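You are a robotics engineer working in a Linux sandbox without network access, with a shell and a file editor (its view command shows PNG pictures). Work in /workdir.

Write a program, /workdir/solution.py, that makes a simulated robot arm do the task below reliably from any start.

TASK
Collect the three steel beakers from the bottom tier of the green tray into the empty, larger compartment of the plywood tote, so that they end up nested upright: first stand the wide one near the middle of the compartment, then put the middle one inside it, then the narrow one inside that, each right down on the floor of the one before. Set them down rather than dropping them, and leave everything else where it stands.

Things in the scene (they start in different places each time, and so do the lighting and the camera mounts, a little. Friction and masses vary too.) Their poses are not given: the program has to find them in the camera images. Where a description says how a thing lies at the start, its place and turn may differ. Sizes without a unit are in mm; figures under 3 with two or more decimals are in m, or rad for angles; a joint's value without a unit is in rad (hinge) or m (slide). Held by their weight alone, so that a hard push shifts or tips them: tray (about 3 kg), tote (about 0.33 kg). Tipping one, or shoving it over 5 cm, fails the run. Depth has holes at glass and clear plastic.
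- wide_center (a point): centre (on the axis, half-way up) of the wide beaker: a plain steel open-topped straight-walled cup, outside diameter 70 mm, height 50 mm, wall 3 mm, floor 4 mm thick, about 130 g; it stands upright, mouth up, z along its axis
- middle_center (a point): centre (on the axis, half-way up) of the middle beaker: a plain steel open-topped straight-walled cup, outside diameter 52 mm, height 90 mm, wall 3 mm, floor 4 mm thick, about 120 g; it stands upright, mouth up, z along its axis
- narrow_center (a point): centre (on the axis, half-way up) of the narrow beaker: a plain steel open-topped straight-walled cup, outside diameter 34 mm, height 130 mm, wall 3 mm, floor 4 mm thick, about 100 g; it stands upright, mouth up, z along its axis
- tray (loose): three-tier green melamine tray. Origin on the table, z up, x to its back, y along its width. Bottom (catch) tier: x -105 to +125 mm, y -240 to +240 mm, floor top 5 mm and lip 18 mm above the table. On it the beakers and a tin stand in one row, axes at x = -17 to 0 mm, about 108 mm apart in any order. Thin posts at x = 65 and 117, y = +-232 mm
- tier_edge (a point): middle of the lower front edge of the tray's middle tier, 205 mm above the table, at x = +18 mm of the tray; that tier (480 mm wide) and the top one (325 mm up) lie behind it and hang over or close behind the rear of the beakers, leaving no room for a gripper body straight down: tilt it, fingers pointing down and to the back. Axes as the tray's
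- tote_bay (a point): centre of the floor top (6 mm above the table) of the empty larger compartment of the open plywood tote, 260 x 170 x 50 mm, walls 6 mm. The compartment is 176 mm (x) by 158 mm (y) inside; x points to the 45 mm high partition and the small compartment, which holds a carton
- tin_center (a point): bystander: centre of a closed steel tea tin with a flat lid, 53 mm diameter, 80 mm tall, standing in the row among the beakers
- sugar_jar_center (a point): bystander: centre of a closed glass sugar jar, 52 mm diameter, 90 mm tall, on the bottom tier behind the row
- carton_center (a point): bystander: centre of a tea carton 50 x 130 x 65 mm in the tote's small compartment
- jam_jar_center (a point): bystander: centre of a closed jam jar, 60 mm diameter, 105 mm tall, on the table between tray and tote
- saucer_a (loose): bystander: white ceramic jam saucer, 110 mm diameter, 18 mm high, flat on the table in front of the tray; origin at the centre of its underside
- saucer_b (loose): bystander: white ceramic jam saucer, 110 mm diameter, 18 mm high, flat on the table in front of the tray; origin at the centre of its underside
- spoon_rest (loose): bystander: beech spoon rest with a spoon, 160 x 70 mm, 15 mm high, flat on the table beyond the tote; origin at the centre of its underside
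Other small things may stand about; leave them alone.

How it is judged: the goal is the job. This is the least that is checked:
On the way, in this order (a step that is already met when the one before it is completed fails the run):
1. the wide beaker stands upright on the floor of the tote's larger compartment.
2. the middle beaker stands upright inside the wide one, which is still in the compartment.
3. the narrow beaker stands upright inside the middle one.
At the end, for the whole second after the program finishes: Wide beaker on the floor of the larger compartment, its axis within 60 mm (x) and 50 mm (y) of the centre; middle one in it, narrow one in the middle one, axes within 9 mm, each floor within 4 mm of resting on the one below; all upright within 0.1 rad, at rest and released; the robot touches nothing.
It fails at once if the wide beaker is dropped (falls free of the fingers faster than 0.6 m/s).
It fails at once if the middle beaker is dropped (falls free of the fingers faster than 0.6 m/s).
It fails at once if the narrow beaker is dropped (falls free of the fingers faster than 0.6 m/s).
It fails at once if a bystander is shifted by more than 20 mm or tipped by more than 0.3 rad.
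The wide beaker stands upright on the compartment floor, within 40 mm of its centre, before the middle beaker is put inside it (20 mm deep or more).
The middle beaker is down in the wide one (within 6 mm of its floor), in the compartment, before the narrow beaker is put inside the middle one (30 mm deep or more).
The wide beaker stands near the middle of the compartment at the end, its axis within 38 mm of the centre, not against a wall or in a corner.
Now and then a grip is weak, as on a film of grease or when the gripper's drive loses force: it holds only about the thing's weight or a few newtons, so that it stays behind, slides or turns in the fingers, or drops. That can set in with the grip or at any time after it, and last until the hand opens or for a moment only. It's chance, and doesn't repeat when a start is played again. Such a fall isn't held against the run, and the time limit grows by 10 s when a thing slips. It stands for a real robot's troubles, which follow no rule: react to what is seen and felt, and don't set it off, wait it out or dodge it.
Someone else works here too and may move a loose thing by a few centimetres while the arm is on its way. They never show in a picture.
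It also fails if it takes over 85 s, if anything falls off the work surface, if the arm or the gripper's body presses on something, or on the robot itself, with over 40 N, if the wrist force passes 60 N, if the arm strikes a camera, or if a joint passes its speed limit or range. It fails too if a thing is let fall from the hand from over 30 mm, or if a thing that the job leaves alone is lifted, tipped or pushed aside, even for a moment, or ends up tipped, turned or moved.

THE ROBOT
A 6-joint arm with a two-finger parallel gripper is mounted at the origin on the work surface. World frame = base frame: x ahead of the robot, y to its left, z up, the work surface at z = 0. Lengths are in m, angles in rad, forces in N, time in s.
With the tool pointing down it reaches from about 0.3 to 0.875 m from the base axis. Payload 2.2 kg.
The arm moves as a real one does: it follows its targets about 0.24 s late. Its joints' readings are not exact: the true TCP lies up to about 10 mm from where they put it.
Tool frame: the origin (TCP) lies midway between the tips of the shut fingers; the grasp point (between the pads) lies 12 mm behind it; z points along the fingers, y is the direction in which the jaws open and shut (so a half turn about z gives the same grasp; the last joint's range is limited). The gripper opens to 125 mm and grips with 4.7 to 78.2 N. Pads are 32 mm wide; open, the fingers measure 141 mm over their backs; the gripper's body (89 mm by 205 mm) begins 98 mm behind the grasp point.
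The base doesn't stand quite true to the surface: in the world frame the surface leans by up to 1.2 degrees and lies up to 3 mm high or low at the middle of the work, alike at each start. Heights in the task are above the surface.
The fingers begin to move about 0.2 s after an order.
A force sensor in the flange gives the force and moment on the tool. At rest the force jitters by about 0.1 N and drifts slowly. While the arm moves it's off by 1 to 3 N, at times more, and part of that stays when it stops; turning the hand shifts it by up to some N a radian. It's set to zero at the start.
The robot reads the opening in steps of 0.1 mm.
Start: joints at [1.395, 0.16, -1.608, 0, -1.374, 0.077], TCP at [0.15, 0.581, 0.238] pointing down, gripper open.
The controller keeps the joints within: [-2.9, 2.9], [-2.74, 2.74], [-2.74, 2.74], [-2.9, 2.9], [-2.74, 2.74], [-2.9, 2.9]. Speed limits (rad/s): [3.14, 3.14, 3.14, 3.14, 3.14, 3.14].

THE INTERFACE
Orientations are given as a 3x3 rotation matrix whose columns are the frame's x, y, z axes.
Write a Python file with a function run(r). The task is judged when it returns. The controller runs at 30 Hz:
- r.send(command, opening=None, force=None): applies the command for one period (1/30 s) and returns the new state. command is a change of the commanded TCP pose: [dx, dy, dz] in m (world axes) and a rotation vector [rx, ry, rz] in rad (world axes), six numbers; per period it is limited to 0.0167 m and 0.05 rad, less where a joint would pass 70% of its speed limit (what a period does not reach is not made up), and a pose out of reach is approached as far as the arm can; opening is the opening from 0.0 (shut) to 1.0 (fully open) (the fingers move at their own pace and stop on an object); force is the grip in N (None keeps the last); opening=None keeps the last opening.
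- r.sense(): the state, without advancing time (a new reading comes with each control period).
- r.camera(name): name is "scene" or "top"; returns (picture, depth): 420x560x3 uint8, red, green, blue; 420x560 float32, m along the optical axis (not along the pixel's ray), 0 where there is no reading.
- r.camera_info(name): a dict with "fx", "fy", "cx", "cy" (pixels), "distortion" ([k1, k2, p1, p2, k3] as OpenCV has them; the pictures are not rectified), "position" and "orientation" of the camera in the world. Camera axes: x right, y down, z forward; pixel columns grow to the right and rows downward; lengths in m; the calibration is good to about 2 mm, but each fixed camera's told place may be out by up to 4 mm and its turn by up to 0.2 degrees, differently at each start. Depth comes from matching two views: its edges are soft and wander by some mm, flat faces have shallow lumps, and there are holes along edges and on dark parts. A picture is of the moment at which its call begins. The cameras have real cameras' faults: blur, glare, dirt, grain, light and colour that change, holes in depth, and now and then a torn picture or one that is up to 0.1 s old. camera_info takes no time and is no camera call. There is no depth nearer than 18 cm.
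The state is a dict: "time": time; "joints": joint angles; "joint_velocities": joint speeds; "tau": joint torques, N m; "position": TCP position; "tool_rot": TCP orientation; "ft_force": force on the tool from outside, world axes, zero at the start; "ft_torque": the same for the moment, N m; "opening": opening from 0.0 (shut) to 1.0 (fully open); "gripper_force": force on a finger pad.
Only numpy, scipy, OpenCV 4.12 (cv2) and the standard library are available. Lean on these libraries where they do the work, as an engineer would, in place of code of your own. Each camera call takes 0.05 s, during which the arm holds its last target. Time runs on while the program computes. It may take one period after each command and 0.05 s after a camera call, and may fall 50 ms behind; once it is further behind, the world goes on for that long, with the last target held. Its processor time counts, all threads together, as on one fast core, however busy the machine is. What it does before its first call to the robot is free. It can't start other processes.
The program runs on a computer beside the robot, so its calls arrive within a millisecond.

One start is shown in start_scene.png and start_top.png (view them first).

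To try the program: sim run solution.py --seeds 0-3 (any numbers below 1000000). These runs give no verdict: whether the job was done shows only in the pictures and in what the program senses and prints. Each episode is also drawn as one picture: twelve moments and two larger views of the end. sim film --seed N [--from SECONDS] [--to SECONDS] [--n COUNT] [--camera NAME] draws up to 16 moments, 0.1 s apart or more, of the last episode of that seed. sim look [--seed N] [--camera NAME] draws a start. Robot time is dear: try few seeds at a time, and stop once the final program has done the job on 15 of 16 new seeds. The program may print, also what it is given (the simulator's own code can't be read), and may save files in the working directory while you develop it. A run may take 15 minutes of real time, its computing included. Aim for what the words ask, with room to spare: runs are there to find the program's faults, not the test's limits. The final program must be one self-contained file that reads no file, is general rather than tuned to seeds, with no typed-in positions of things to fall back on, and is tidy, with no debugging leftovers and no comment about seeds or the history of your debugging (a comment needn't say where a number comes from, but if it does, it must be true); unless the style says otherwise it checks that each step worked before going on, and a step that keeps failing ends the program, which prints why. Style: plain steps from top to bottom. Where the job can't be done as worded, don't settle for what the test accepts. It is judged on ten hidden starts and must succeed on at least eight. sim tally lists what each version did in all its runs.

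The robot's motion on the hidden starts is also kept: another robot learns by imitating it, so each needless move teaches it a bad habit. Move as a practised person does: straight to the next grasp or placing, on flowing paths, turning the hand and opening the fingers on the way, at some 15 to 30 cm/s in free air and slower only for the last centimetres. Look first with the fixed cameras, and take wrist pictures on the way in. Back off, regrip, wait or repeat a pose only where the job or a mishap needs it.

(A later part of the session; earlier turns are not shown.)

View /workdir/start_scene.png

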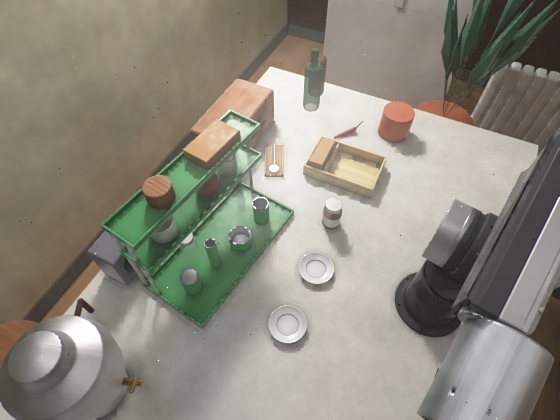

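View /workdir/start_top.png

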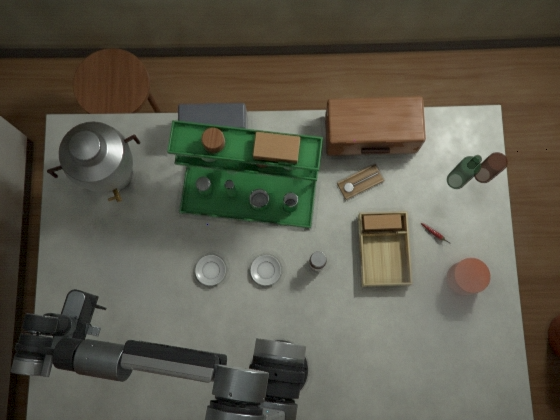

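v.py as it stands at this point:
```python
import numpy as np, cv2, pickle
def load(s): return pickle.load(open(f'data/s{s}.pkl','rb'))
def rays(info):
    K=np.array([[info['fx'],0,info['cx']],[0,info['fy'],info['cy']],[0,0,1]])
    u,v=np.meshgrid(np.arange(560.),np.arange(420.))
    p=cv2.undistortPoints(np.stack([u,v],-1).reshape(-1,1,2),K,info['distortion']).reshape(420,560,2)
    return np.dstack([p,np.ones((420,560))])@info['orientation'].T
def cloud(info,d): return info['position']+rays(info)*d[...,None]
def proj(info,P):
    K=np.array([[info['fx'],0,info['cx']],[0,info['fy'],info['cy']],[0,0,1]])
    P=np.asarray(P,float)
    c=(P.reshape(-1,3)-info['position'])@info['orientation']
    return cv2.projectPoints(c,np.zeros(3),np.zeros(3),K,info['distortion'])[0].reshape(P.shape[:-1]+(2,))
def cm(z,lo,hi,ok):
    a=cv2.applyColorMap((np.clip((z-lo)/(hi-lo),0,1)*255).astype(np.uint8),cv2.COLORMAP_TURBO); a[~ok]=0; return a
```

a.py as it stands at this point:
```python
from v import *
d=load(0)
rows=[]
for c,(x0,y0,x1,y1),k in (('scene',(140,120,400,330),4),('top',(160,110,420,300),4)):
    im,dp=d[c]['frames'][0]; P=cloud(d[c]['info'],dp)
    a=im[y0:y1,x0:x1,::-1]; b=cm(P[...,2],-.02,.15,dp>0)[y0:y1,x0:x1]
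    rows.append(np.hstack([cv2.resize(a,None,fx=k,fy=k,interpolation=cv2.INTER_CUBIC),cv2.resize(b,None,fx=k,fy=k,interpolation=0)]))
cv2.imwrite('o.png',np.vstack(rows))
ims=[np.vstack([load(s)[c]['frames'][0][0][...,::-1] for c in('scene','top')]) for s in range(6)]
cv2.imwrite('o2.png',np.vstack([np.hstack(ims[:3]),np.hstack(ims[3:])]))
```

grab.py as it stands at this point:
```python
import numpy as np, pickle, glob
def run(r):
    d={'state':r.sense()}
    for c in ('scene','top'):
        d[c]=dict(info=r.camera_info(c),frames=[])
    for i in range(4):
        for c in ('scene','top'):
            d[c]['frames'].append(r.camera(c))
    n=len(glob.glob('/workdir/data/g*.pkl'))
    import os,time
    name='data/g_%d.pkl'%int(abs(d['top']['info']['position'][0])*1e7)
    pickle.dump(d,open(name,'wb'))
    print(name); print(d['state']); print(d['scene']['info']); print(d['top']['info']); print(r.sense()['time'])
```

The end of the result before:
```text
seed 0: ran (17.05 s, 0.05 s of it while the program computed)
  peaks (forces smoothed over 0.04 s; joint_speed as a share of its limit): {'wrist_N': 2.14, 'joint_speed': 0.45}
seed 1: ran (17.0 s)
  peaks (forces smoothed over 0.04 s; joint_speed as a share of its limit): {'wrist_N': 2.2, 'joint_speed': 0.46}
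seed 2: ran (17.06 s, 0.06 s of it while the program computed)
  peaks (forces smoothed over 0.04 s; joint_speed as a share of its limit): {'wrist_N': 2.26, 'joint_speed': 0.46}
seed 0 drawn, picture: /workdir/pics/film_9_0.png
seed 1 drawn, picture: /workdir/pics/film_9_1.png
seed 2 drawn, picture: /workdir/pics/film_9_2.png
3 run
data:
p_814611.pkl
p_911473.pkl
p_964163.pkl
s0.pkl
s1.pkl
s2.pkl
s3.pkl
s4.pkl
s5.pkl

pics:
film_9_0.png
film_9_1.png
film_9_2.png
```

```bash
cd /workdir; mv data/p_964163.pkl data/p0.pkl; mv data/p_814611.pkl data/p1.pkl; mv data/p_911473.pkl data/p2.pkl
cat > a.py <<'E'
from v import *
def crop(im,info,s,w,k):
    p=s['position'];R=s['tool_rot'];o=s['opening']*.0625
    c=np.round(proj(info,p-R[:,2]*.04)).astype(int)
    M=np.array([[k,0,-(c[0]-w)*k],[0,k,-(c[1]-w)*k]],float)
    a=cv2.warpAffine(np.ascontiguousarray(im[...,::-1]),M,(2*w*k,2*w*k),flags=cv2.INTER_CUBIC)
    pts=[[x,y,0] for x in(-.016,.016) for y in(-o,o)]+[[x,y,-.11] for x in(-.0445,.0445) for y in(-.1025,.1025)]
    for q in proj(info,p+np.array(pts)@R.T): cv2.circle(a,tuple(np.round((q-c+w)*k).astype(int)),2,(0,0,255),-1)
    return a
d=pickle.load(open('data/p0.pkl','rb'))
A=[crop(sh['scene'][0][0],d['info']['scene'],sh['state'],*( (150,2) if i<2 else (60,5))) for i,sh in enumerate(d['shots'][1:])]
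B=[crop(sh['top'][0][0],d['info']['top'],sh['state'],60,5) for sh in d['shots']]
cv2.imwrite('o.png',np.vstack([np.hstack(A[:3]),np.hstack(A[3:]+B[1:2]),np.hstack([B[2],B[3],B[5]])]))
E
python3 a.py
```

View /workdir/o.png

View /workdir/pics/film_9_0.png

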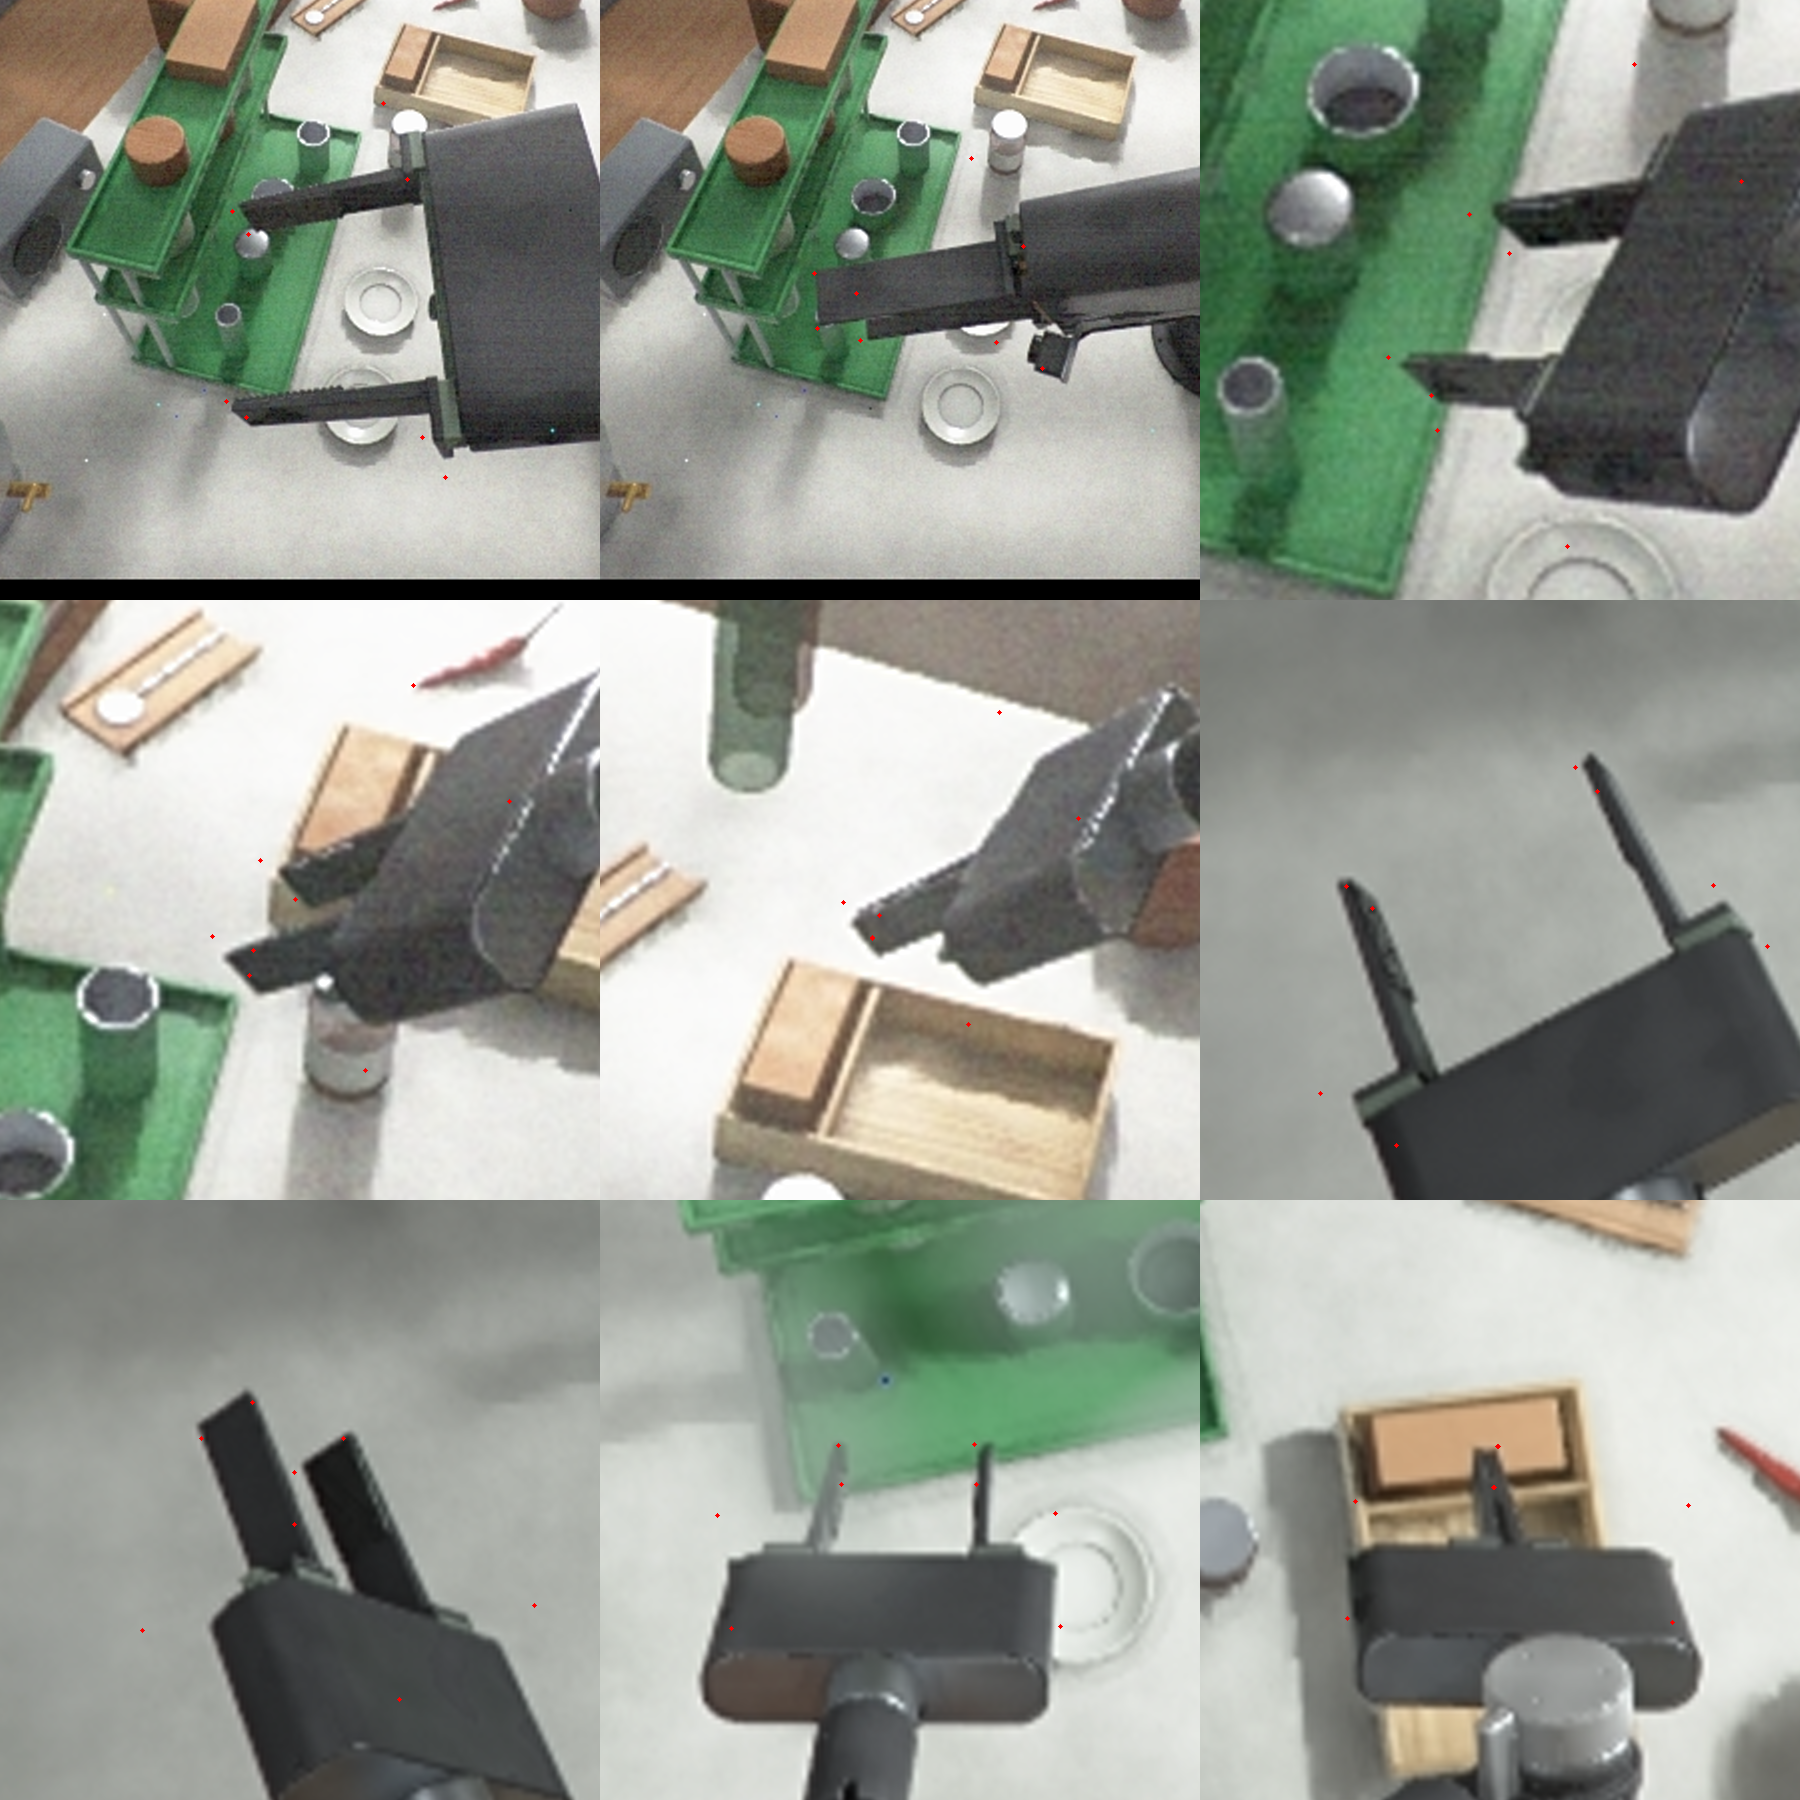

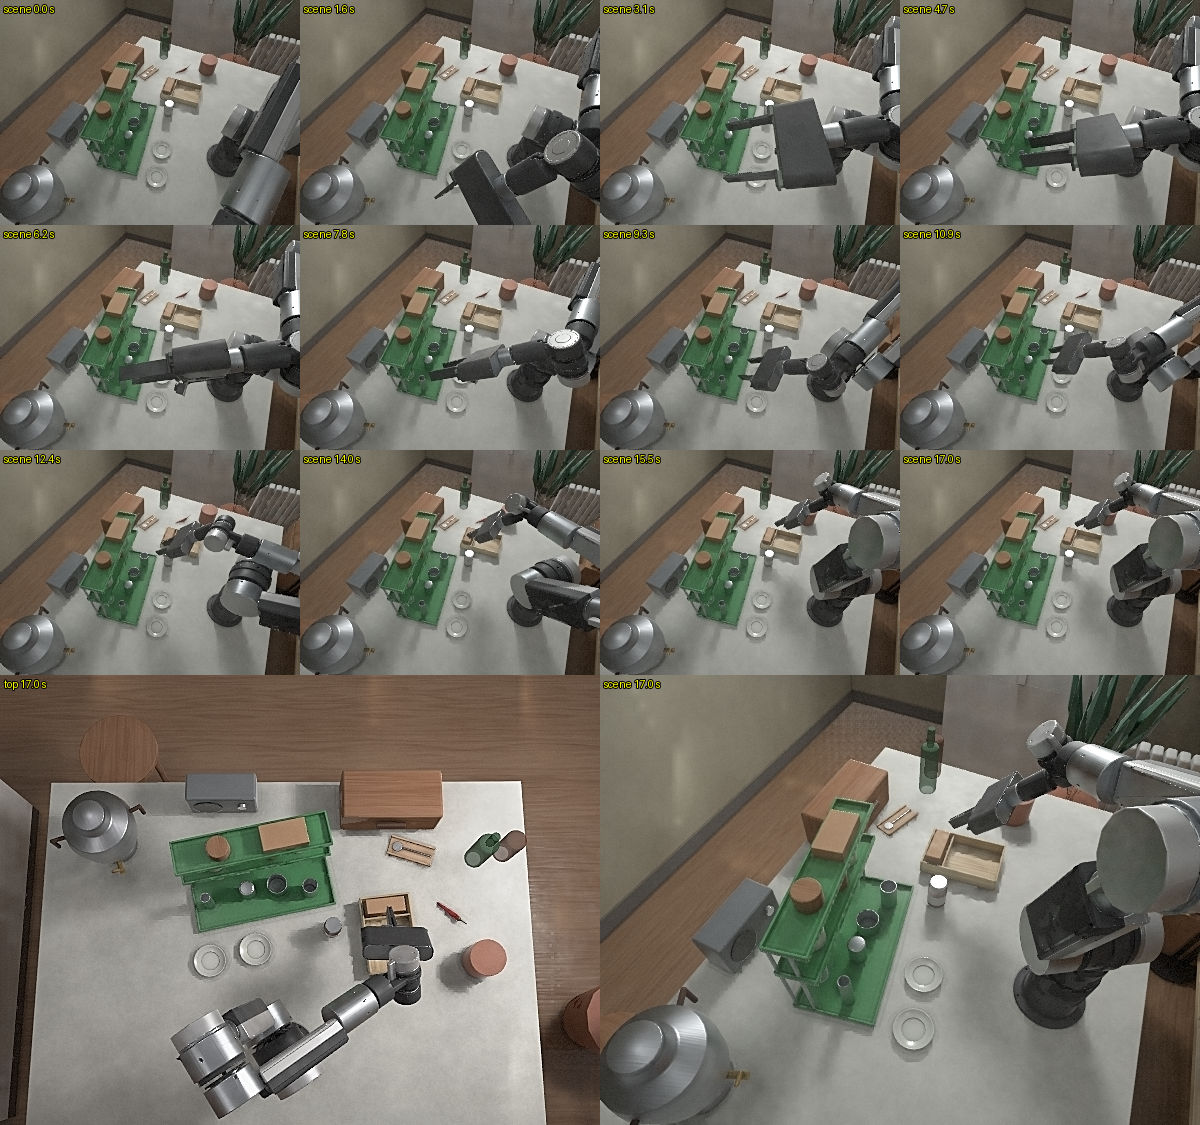

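```bash
cd /workdir; cat > b.py <<'E'
from v import *
from scipy.spatial.transform import Rotation as Ro
from scipy.optimize import least_squares
np.set_printoptions(precision=4,suppress=True,linewidth=160)
exec(open('a.py').read().split("d=pickle")[0])
D=[pickle.load(open(f'data/p{i}.pkl','rb')) for i in range(3)]
d=D[1]; L=d['log']
for sh in d['shots']: s=sh['state']; print(s['joints'],s['position'],s['ft_force'],s['opening'],s['gripper_force'])
for p,R,s in L[-160::3]: print('%.2f'%s['time'],p,(s['position']-p)*1e3,Ro.from_matrix(s['tool_rot']@R.T).as_rotvec(),s['ft_force'].round(2),round(s['opening'],3),round(s['gripper_force'],1))
Q=np.array([s['joints'] for _,_,s in L]);P=np.array([s['position'] for _,_,s in L]);RR=np.array([s['tool_rot'] for _,_,s in L])
# product of exponentials
def fk(x,Q):
    R=np.tile(np.eye(3),(len(Q),1,1));p=np.zeros((len(Q),3))
    for i in range(6):
        w=x[6*i:6*i+3];w=w/np.linalg.norm(w);a=x[6*i+3:6*i+6]
        Ri=Ro.from_rotvec(Q[:,i:i+1]*w).as_matrix(); p=p+np.einsum('nij,nj->ni',R,a-Ri@a); R=R@Ri
    return p+R@x[36:39],R@Ro.from_rotvec(x[39:]).as_matrix()
def res(x):
    p,R=fk(x,Q[::4]); W=x[:36].reshape(6,2,3)
    return np.r_[(p-P[::4]).ravel(),(R-RR[::4]).ravel()*.3,(W[:,0]*W[:,1]).sum(1),np.linalg.norm(W[:,0],axis=1)-1]
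best=None
for k in range(8):
    rng=np.random.default_rng(k); sg=rng.choice([-1,1],6)
    x=np.r_[np.ravel([[0,0,1,0,0,0],[0,sg[1],0,0,0,.25],[0,sg[2],0,0,0,.7],[0,0,sg[3],0,0,0],[0,sg[4],0,0,0,1.1],[0,0,sg[5],0,0,0]]),0,0,1.4,rng.normal(size=3)]
    o=least_squares(res,x,max_nfev=60)
    if best is None or o.cost<best.cost: best=o
print(best.cost); print(best.x.reshape(-1,6))
cv2.imwrite('o.png',np.vstack([np.hstack([crop(d['shots'][i][c][0][0],d['info'][c],d['shots'][i]['state'],40,6) for i in(3,4) for c in('scene','top')]) for d in D]))
E
python3 b.py
```

View /workdir/o.png

```text
[ 1.3948  0.1601 -1.6181  0.0024 -1.3734  0.0767] [0.1482 0.5761 0.2328] [0. 0. 0.] 1.000127959053103 0.0
[ 1.5971 -0.8122 -2.2886 -1.2374 -1.1448  1.3399] [0.3318 0.4249 0.6256] [-4.7452 -0.8033 -5.7254] 1.000127959053103 0.0
[ 1.6015 -0.7998 -2.2765 -1.2313 -1.1596  2.6384] [0.3319 0.4249 0.6256] [-7.901   3.4933 -6.4453] 0.5998720409468968 0.0
[ 1.1418 -0.8053 -2.718  -0.8593 -1.0317  1.5298] [0.4019 0.205  0.2058] [-7.4537  0.4346 -2.5546] 0.7001919385796543 0.0
[-0.0962 -1.1028 -2.6665  0.057  -0.8294 -0.1094] [ 0.4465 -0.0725  0.2344] [-7.6277  0.6299 -2.2847] 0.49955214331413944 0.0
[-0.9936 -0.3038 -2.2535  0.8073 -0.8831 -1.4168] [ 0.4467 -0.3328  0.1947] [-7.213   0.1685 -3.2311] 0.0040946896992962245 0.0
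9.80 [0.4 0.2 0.2] [1.8848 5.0366 5.8558] [-0.001  -0.0104 -0.0007] [-7.58  0.51 -2.39] 0.7 0.0
9.90 [0.4 0.2 0.2] [1.8849 4.9705 5.7736] [-0.0012 -0.0104 -0.0007] [-7.45  0.43 -2.55] 0.7 0.0
10.20 [0.4002 0.1973 0.2   ] [1.7118 7.559  5.6792] [-0.0014 -0.0103 -0.0008] [-7.21  0.31 -2.5 ] 0.7 0.0
10.30 [0.4007 0.1897 0.2   ] [ 1.3066 14.6056  5.4402] [-0.003  -0.0103  0.0002] [-7.15  0.91 -2.95] 0.7 0.0
10.40 [0.4015 0.1778 0.2   ] [ 0.8216 23.771   5.5052] [-0.0036 -0.0107  0.0016] [-6.99  1.41 -2.96] 0.567 0.0
10.50 [0.4025 0.1621 0.2   ] [ 0.2904 33.4887  5.5624] [-0.0028 -0.0091  0.0018] [-7.21  1.3  -3.64] 0.508 0.0
10.60 [0.4038 0.1434 0.2   ] [ 1.9843 44.8253  9.9357] [-0.0011 -0.008  -0.0003] [-6.61  1.75 -3.58] 0.501 0.0
10.70 [0.4052 0.1222 0.2   ] [ 4.5185 55.1071 14.5981] [-0.0033 -0.0038 -0.0045] [-7.65  0.72 -3.01] 0.501 0.0
10.80 [0.4067 0.0992 0.2   ] [ 7.6938 64.7074 19.2001] [-0.0059  0.0023 -0.0077] [-7.89  1.67 -3.39] 0.5 0.0
10.90 [0.4083 0.0749 0.2   ] [11.2734 72.6465 23.8165] [-0.0086  0.0094 -0.0108] [-7.35  1.36 -2.55] 0.5 0.0
11.00 [0.41 0.05 0.2 ] [14.9212 78.5247 28.1907] [-0.0111  0.017  -0.0133] [-7.27  0.22 -2.94] 0.5 0.0
11.10 [0.4117 0.0251 0.2   ] [18.2772 82.0079 32.0033] [-0.0131  0.0241 -0.0153] [-7.51  0.92 -2.65] 0.5 0.0
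11.20 [0.4133 0.0008 0.2   ] [20.9493 83.1304 34.9011] [-0.0144  0.0301 -0.0166] [-7.4   0.85 -2.38] 0.5 0.0
11.30 [ 0.4148 -0.0222  0.2   ] [22.6294 82.0426 36.6994] [-0.0152  0.0342 -0.0175] [-7.26  1.48 -2.56] 0.5 0.0
11.40 [ 0.4162 -0.0434  0.2   ] [23.151  79.061  36.5418] [-0.0164  0.0374 -0.0176] [-6.82  0.3  -2.84] 0.5 0.0
11.50 [ 0.4175 -0.0621  0.2   ] [22.2718 74.2265 32.7955] [-0.0189  0.0432 -0.0177] [-7.25  0.4  -2.36] 0.5 0.0
11.60 [ 0.4185 -0.0778  0.2   ] [20.7205 68.1307 28.3428] [-0.0199  0.0502 -0.0183] [-8.28  0.67 -4.21] 0.5 0.0
11.70 [ 0.4193 -0.0897  0.2   ] [21.6033 61.0074 29.913 ] [-0.0196  0.047  -0.0185] [-7.55  0.2  -3.06] 0.5 0.0
11.80 [ 0.4198 -0.0973  0.2   ] [21.8928 52.2307 30.1097] [-0.0194  0.0465 -0.0194] [-7.27  0.23 -2.88] 0.5 0.0
11.90 [ 0.42 -0.1   0.2 ] [22.4289 41.8912 30.3131] [-0.0192  0.0455 -0.0205] [-7.35  0.5  -2.19] 0.5 0.0
12.00 [ 0.42 -0.1   0.2 ] [22.984  32.8824 30.6025] [-0.0191  0.0444 -0.0217] [-6.64 -0.79 -3.32] 0.5 0.0
12.10 [ 0.42 -0.1   0.2 ] [23.4    28.3936 30.8603] [-0.0193  0.0431 -0.0212] [-7.14  0.36 -3.31] 0.5 0.0
12.20 [ 0.42 -0.1   0.2 ] [24.4983 27.396  31.9703] [-0.0186  0.04   -0.019 ] [-7.25  0.89 -3.28] 0.5 0.0
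12.30 [ 0.42 -0.1   0.2 ] [25.5689 27.512  33.3417] [-0.0182  0.0371 -0.0169] [-7.33  0.83 -2.32] 0.5 0.0
12.40 [ 0.42 -0.1   0.2 ] [26.0662 27.7221 33.8768] [-0.0178  0.0361 -0.0157] [-7.36  0.02 -2.79] 0.5 0.0
12.50 [ 0.42 -0.1   0.2 ] [26.333  27.7506 34.142 ] [-0.0176  0.0355 -0.0154] [-7.42  0.61 -2.79] 0.5 0.0
12.60 [ 0.42 -0.1   0.2 ] [26.4729 27.6241 34.3151] [-0.0174  0.0352 -0.0156] [-7.56  0.39 -2.43] 0.5 0.0
12.70 [ 0.42 -0.1   0.2 ] [26.5465 27.4577 34.4176] [-0.0173  0.035  -0.016 ] [-7.63  0.63 -2.28] 0.5 0.0
13.00 [ 0.42   -0.1023  0.1996] [26.6238 29.5206 34.9119] [-0.0171  0.0347 -0.0166] [-7.5   0.34 -2.62] 0.5 0.0
13.10 [ 0.42   -0.1089  0.1986] [26.7158 35.9188 35.9318] [-0.0173  0.0344 -0.0154] [-7.52  0.87 -2.63] 0.5 0.0
13.20 [ 0.42   -0.1193  0.197 ] [26.8247 44.0119 37.1965] [-0.0175  0.0342 -0.014 ] [-7.74  0.98 -2.31] 0.363 0.0
13.30 [ 0.42   -0.1328  0.195 ] [26.8301 51.9326 38.3339] [-0.0177  0.0345 -0.0134] [-7.13  1.86 -2.37] 0.154 0.0
13.40 [ 0.42   -0.149   0.1925] [26.7555 59.15   39.2559] [-0.018   0.0353 -0.013 ] [-7.18  0.75 -2.61] 0.02 0.0
13.50 [ 0.42   -0.1674  0.1896] [26.6343 65.2224 39.9881] [-0.0182  0.0365 -0.0131] [-7.61  1.28 -2.47] 0.004 0.0
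13.60 [ 0.42   -0.1874  0.1866] [26.4692 70.0587 40.5013] [-0.0183  0.0378 -0.0135] [-7.18  0.72 -2.74] 0.004 0.0
13.70 [ 0.42   -0.2084  0.1833] [26.4267 73.5447 40.9781] [-0.0185  0.0387 -0.0144] [-7.37  0.77 -3.91] 0.004 0.0
13.80 [ 0.42 -0.23  0.18] [26.8759 75.1681 41.8047] [-0.0197  0.0378 -0.0164] [-6.56 -0.06 -2.86] 0.004 0.0
13.90 [ 0.42   -0.2516  0.1767] [26.784  76.0361 41.9342] [-0.0198  0.0386 -0.0177] [-6.96  1.01 -2.91] 0.004 0.0
14.00 [ 0.42   -0.2726  0.1734] [26.7077 75.6288 41.8667] [-0.0198  0.0391 -0.0188] [-7.07  0.52 -2.79] 0.004 0.0
14.10 [ 0.42   -0.2926  0.1704] [26.6637 73.9405 41.6394] [-0.0199  0.0392 -0.0199] [-7.58  0.79 -2.63] 0.004 0.0
14.20 [ 0.42   -0.311   0.1675] [26.6004 70.9829 41.1811] [-0.0199  0.0392 -0.0208] [-6.78  0.71 -2.03] 0.004 0.0
14.30 [ 0.42   -0.3272  0.165 ] [26.4811 66.8233 40.4133] [-0.0199  0.0391 -0.0215] [-6.96  0.25 -3.09] 0.004 0.0
14.40 [ 0.42   -0.3407  0.163 ] [26.3337 61.4138 39.4301] [-0.0198  0.039  -0.022 ] [-7.25  0.76 -2.35] 0.004 0.0
14.50 [ 0.42   -0.3511  0.1614] [26.1482 54.8068 38.1614] [-0.0198  0.0389 -0.0225] [-7.63  1.28 -3.91] 0.004 0.0
14.60 [ 0.42   -0.3577  0.1604] [25.9589 47.0049 36.6928] [-0.0197  0.0388 -0.0228] [-6.74  0.59 -3.37] 0.004 0.0
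14.70 [ 0.42 -0.36  0.16] [25.77   37.9874 35.0352] [-0.0197  0.0388 -0.0231] [-6.53 -0.03 -3.03] 0.004 0.0
14.80 [ 0.42 -0.36  0.16] [25.8073 31.4987 33.9203] [-0.0181  0.038  -0.0216] [-7.2   0.22 -3.24] 0.004 0.0
14.90 [ 0.42 -0.36  0.16] [26.1362 28.8043 33.9665] [-0.0176  0.0367 -0.0195] [-7.39  0.77 -3.2 ] 0.004 0.0
15.00 [ 0.42 -0.36  0.16] [26.5306 27.8867 34.4801] [-0.018   0.0354 -0.0178] [-7.11  0.23 -2.99] 0.004 0.0
15.10 [ 0.42 -0.36  0.16] [26.748  27.5983 34.7854] [-0.0181  0.0347 -0.0168] [-7.32 -0.13 -2.84] 0.004 0.0
15.20 [ 0.42 -0.36  0.16] [26.8278 27.4562 34.8857] [-0.018   0.0345 -0.0165] [-7.21  0.18 -3.08] 0.004 0.0
15.30 [ 0.42 -0.36  0.16] [26.8032 27.3716 34.8215] [-0.0178  0.0345 -0.0164] [-7.76  0.47 -3.29] 0.004 0.0
15.40 [ 0.42 -0.36  0.16] [26.7544 27.2914 34.7436] [-0.0175  0.0345 -0.0165] [-7.09  0.5  -3.08] 0.004 0.0
15.50 [ 0.42 -0.36  0.16] [26.7126 27.2251 34.6932] [-0.0173  0.0346 -0.0166] [-7.21  0.17 -3.23] 0.004 0.0
1.0523560679810623e-25
[[-0.     -0.      1.     -0.      0.      0.    ]
 [ 0.      1.      0.      0.     -0.      0.3396]
 [ 0.     -1.     -0.      0.     -0.      0.7437]
 [-0.     -0.      1.      0.      0.0159  0.    ]
 [ 0.     -1.     -0.     -0.     -0.      1.2881]
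 [-0.     -0.      1.      0.     -0.0459 -0.    ]
 [-0.     -0.046   1.6815 -0.     -0.      3.1416]]
```

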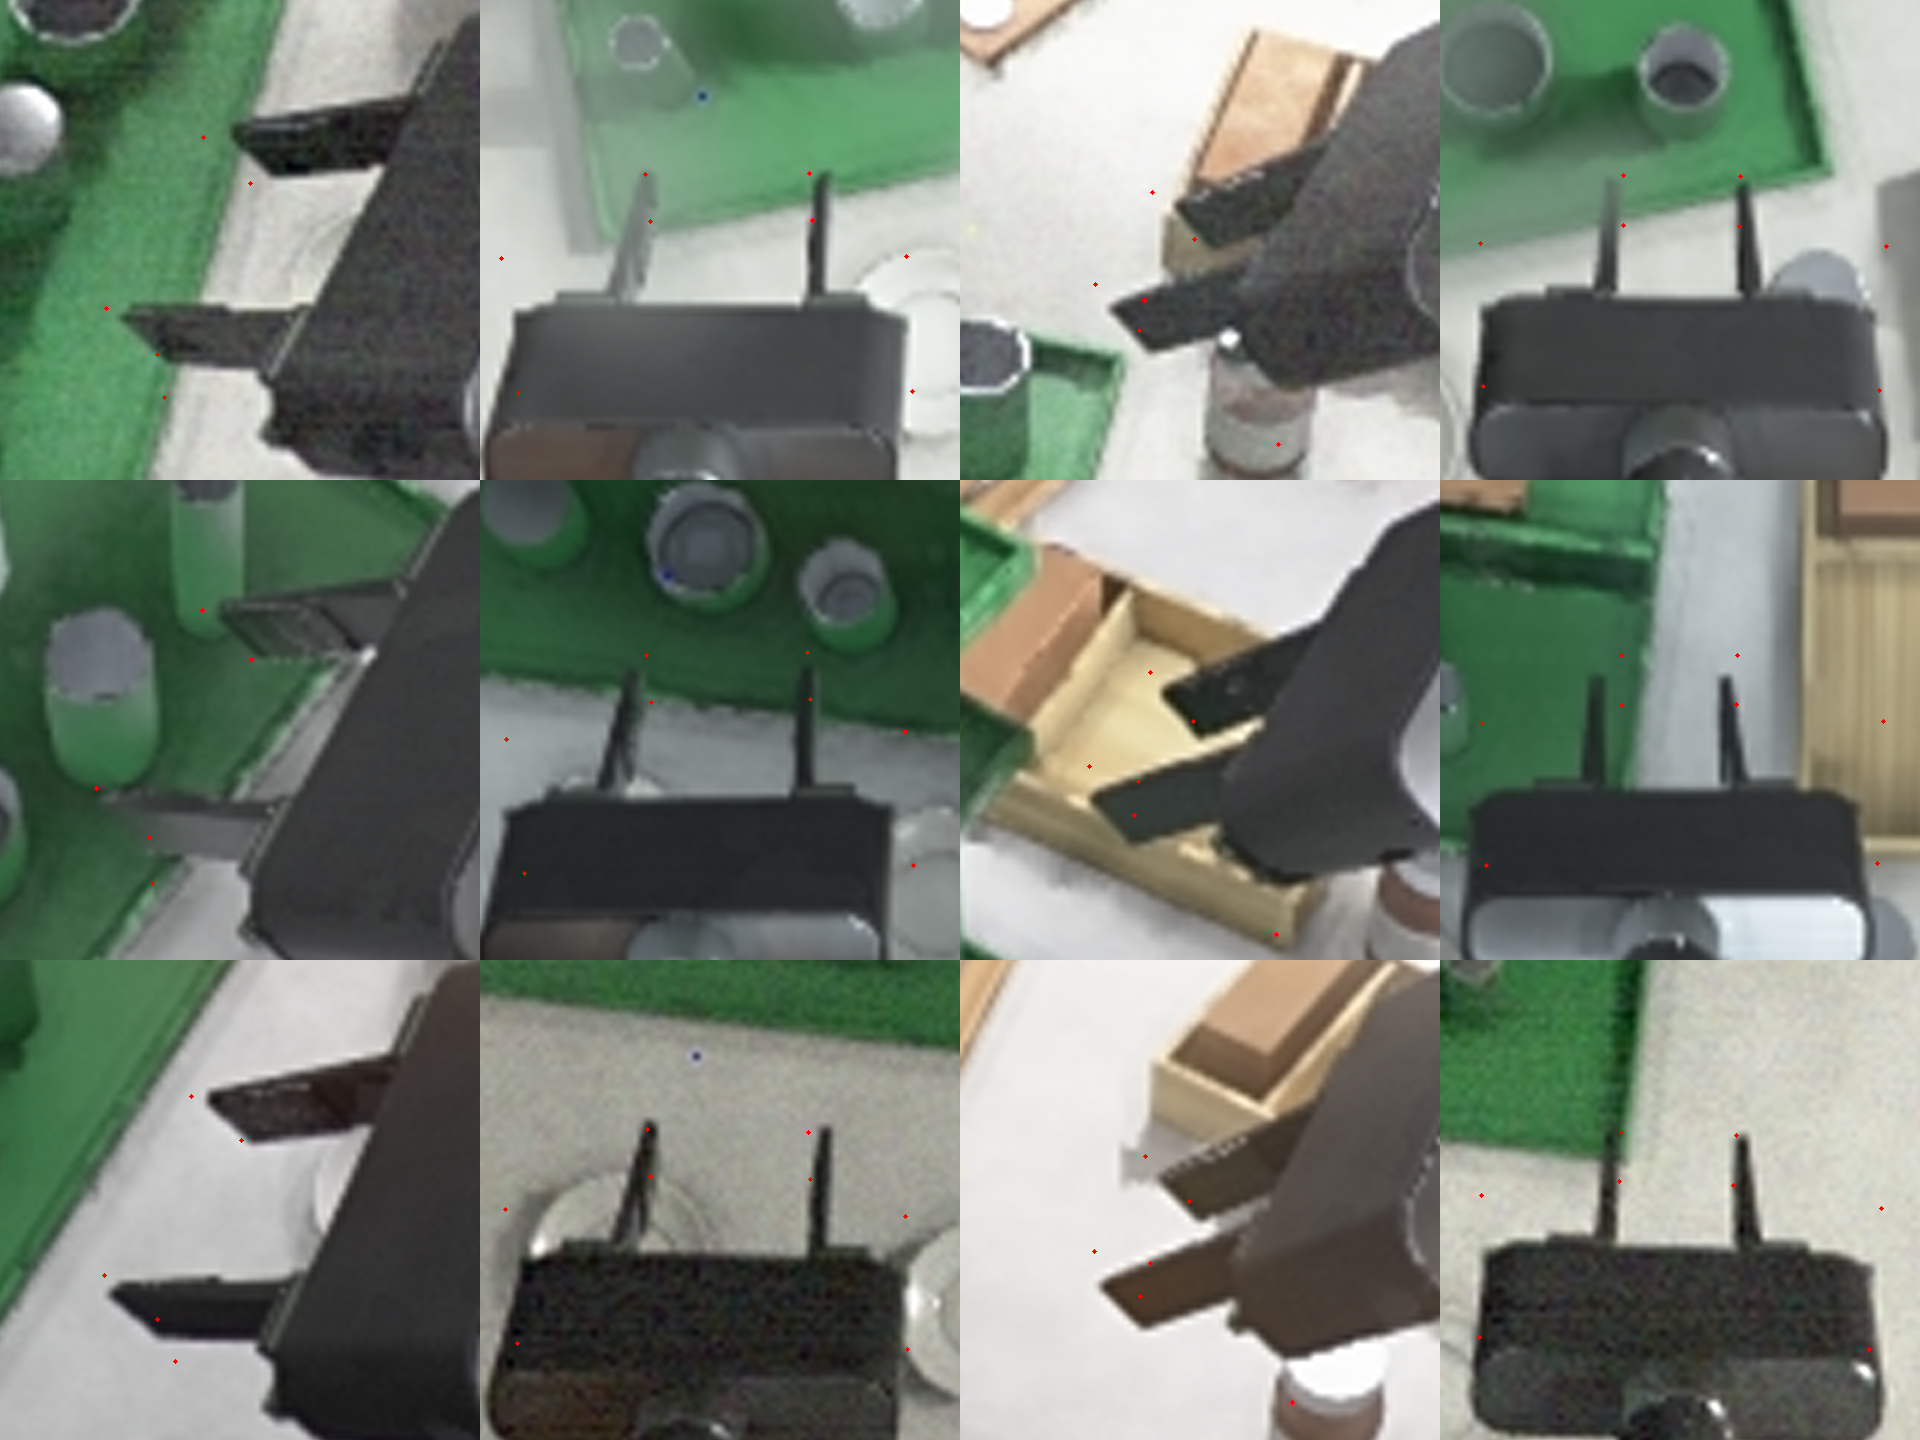

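```bash
cd /workdir; cat > c.py <<'E'
from v import *
D=[pickle.load(open(f'data/p{i}.pkl','rb')) for i in range(3)]
def plot(P,a,b,k=2500,o=(300,100),sz=(800,600)):
    im=np.full(sz+(3,),255,np.uint8)
    for t in range(-30,31):
        c=(150,)*3 if t%5==0 else (225,)*3
        cv2.line(im,(int(o[0]+t*.01*k),0),(int(o[0]+t*.01*k),2000),c);cv2.line(im,(0,int(o[1]+t*.01*k)),(2000,int(o[1]+t*.01*k)),c)
    for p,c in zip(P,[(0,0,255),(255,0,0),(0,150,0),(0,0,0)]):
        for q in p: cv2.circle(im,(int(o[0]+q[a]*k),int(o[1]-q[b]*k)),0,c,-1)
    return im
rows=[]
for d in D[:2]:
    P=[]
    for i in (1,2,3):
        sh=d['shots'][i];s=sh['state'];dp=sh['scene'][0][1]
        p=(cloud(d['info']['scene'],dp)[dp>0]-s['position'])@s['tool_rot']
        P.append(p[(abs(p[:,0])<.07)&(abs(p[:,1])<.12)&(p[:,2]<.02)&(p[:,2]>-.3)])
    rows.append(np.hstack([plot(P,1,2),plot(P,0,2),plot([p[(p[:,2]<-.11)&(p[:,2]>-.15)] for p in P],1,0,o=(300,400))]))
cv2.imwrite('o.png',np.vstack(rows))
for i in range(6):
    d=load(i)
    for c in('scene','top'):
        dp=np.median([f[1] for f in d[c]['frames']],0);P=cloud(d[c]['info'],dp)[dp>0]
        P=P[(P[:,0]>.15)&(P[:,0]<.75)&(abs(P[:,1])<.55)&(abs(P[:,2])<.04)];A=np.c_[P[:,0]-.5,P[:,1],np.ones(len(P))];m=np.ones(len(P),bool)
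        for t in(.015,.008,.005,.004,.004): x=np.linalg.lstsq(A[m],P[m,2],rcond=None)[0];m=abs(A@x-P[:,2])<t*(1 if c=='scene' else 4)
        f=d[c]['frames'];ok=(f[0][1]>0)&(f[1][1]>0)
        print(i,c,x.round(4),np.std((A@x-P[:,2])[m]).round(4),np.median(abs(f[0][1]-f[1][1])[ok]))
L=D[1]['log']
for p,R,s in L[:14]: print(round(s['time'],3),((s['position']-L[0][0])*1e3).round(2),((p-L[0][0])*1e3).round(2))
E
python3 c.py; sed -i 's/range(4)/range(2)/; s/    print(name);.*/    print(name)/' grab.py; sim run grab.py --seeds 6-23 | grep data/g | awk '{print "mv",$1,"data/s" NR+5 ".pkl"}' | sh; ls data
```

View /workdir/o.png

```text
0 scene [-0.0038 -0.0124  0.0011] 0.002 0.0032455921
0 top [-0.0018 -0.0112 -0.0077] 0.0065 0.008442879
1 scene [ 0.0028 -0.0117  0.0003] 0.002 0.0028802156
1 top [ 0.0066 -0.0094 -0.004 ] 0.0066 0.008644342
2 scene [ 0.0026 -0.0108 -0.0052] 0.002 0.0032377243
2 top [ 0.0065 -0.0125  0.0054] 0.0067 0.008534193
3 scene [ 0.0026 -0.0157  0.0044] 0.0019 0.0030851364
3 top [-0.0013 -0.0152  0.0028] 0.0067 0.00842917
4 scene [-0.0007 -0.0134 -0.0002] 0.0019 0.0031593144
4 top [ 0.0023 -0.0131  0.0016] 0.0067 0.008777142
5 scene [-0.0012 -0.0159  0.0052] 0.0019 0.0032074451
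5 top [ 0.0077 -0.0153 -0.0126] 0.0063 0.00862813
0.233 [-0.05  0.07 -0.2 ] [0. 0. 0.]
0.267 [-0.05  0.07 -0.22] [ 0.28 -0.24  0.61]
0.3 [-0.07  0.08 -0.2 ] [ 0.75 -0.65  1.6 ]
0.333 [-0.08  0.07 -0.18] [ 1.4  -1.2   2.98]
0.367 [-0.06  0.05 -0.02] [ 2.22 -1.91  4.73]
0.4 [ 0.14 -0.02  0.39] [ 3.21 -2.75  6.83]
0.433 [0.57 0.13 1.33] [ 4.36 -3.74  9.28]
0.467 [1.35 0.69 2.81] [ 5.67 -4.87 12.07]
0.5 [2.27 1.24 4.69] [ 7.13 -6.12 15.18]
0.533 [3.28 1.43 6.76] [ 8.74 -7.5  18.61]
0.567 [4.32 1.2  8.86] [10.49 -9.01 22.34]
0.6 [ 5.42  0.68 11.09] [ 12.38 -10.63  26.36]
0.633 [ 6.52 -0.05 13.53] [ 14.4  -12.36  30.66]
0.667 [ 7.67 -0.94 16.27] [ 16.55 -14.2   35.23]
p0.pkl
p1.pkl
p2.pkl
s0.pkl
s1.pkl
s10.pkl
s11.pkl
s12.pkl
s13.pkl
s14.pkl
s15.pkl
s16.pkl
s17.pkl
s18.pkl
s19.pkl
s2.pkl
s20.pkl
s21.pkl
s22.pkl
s23.pkl
s3.pkl
s4.pkl
s5.pkl
s6.pkl
s7.pkl
s8.pkl
s9.pkl
```

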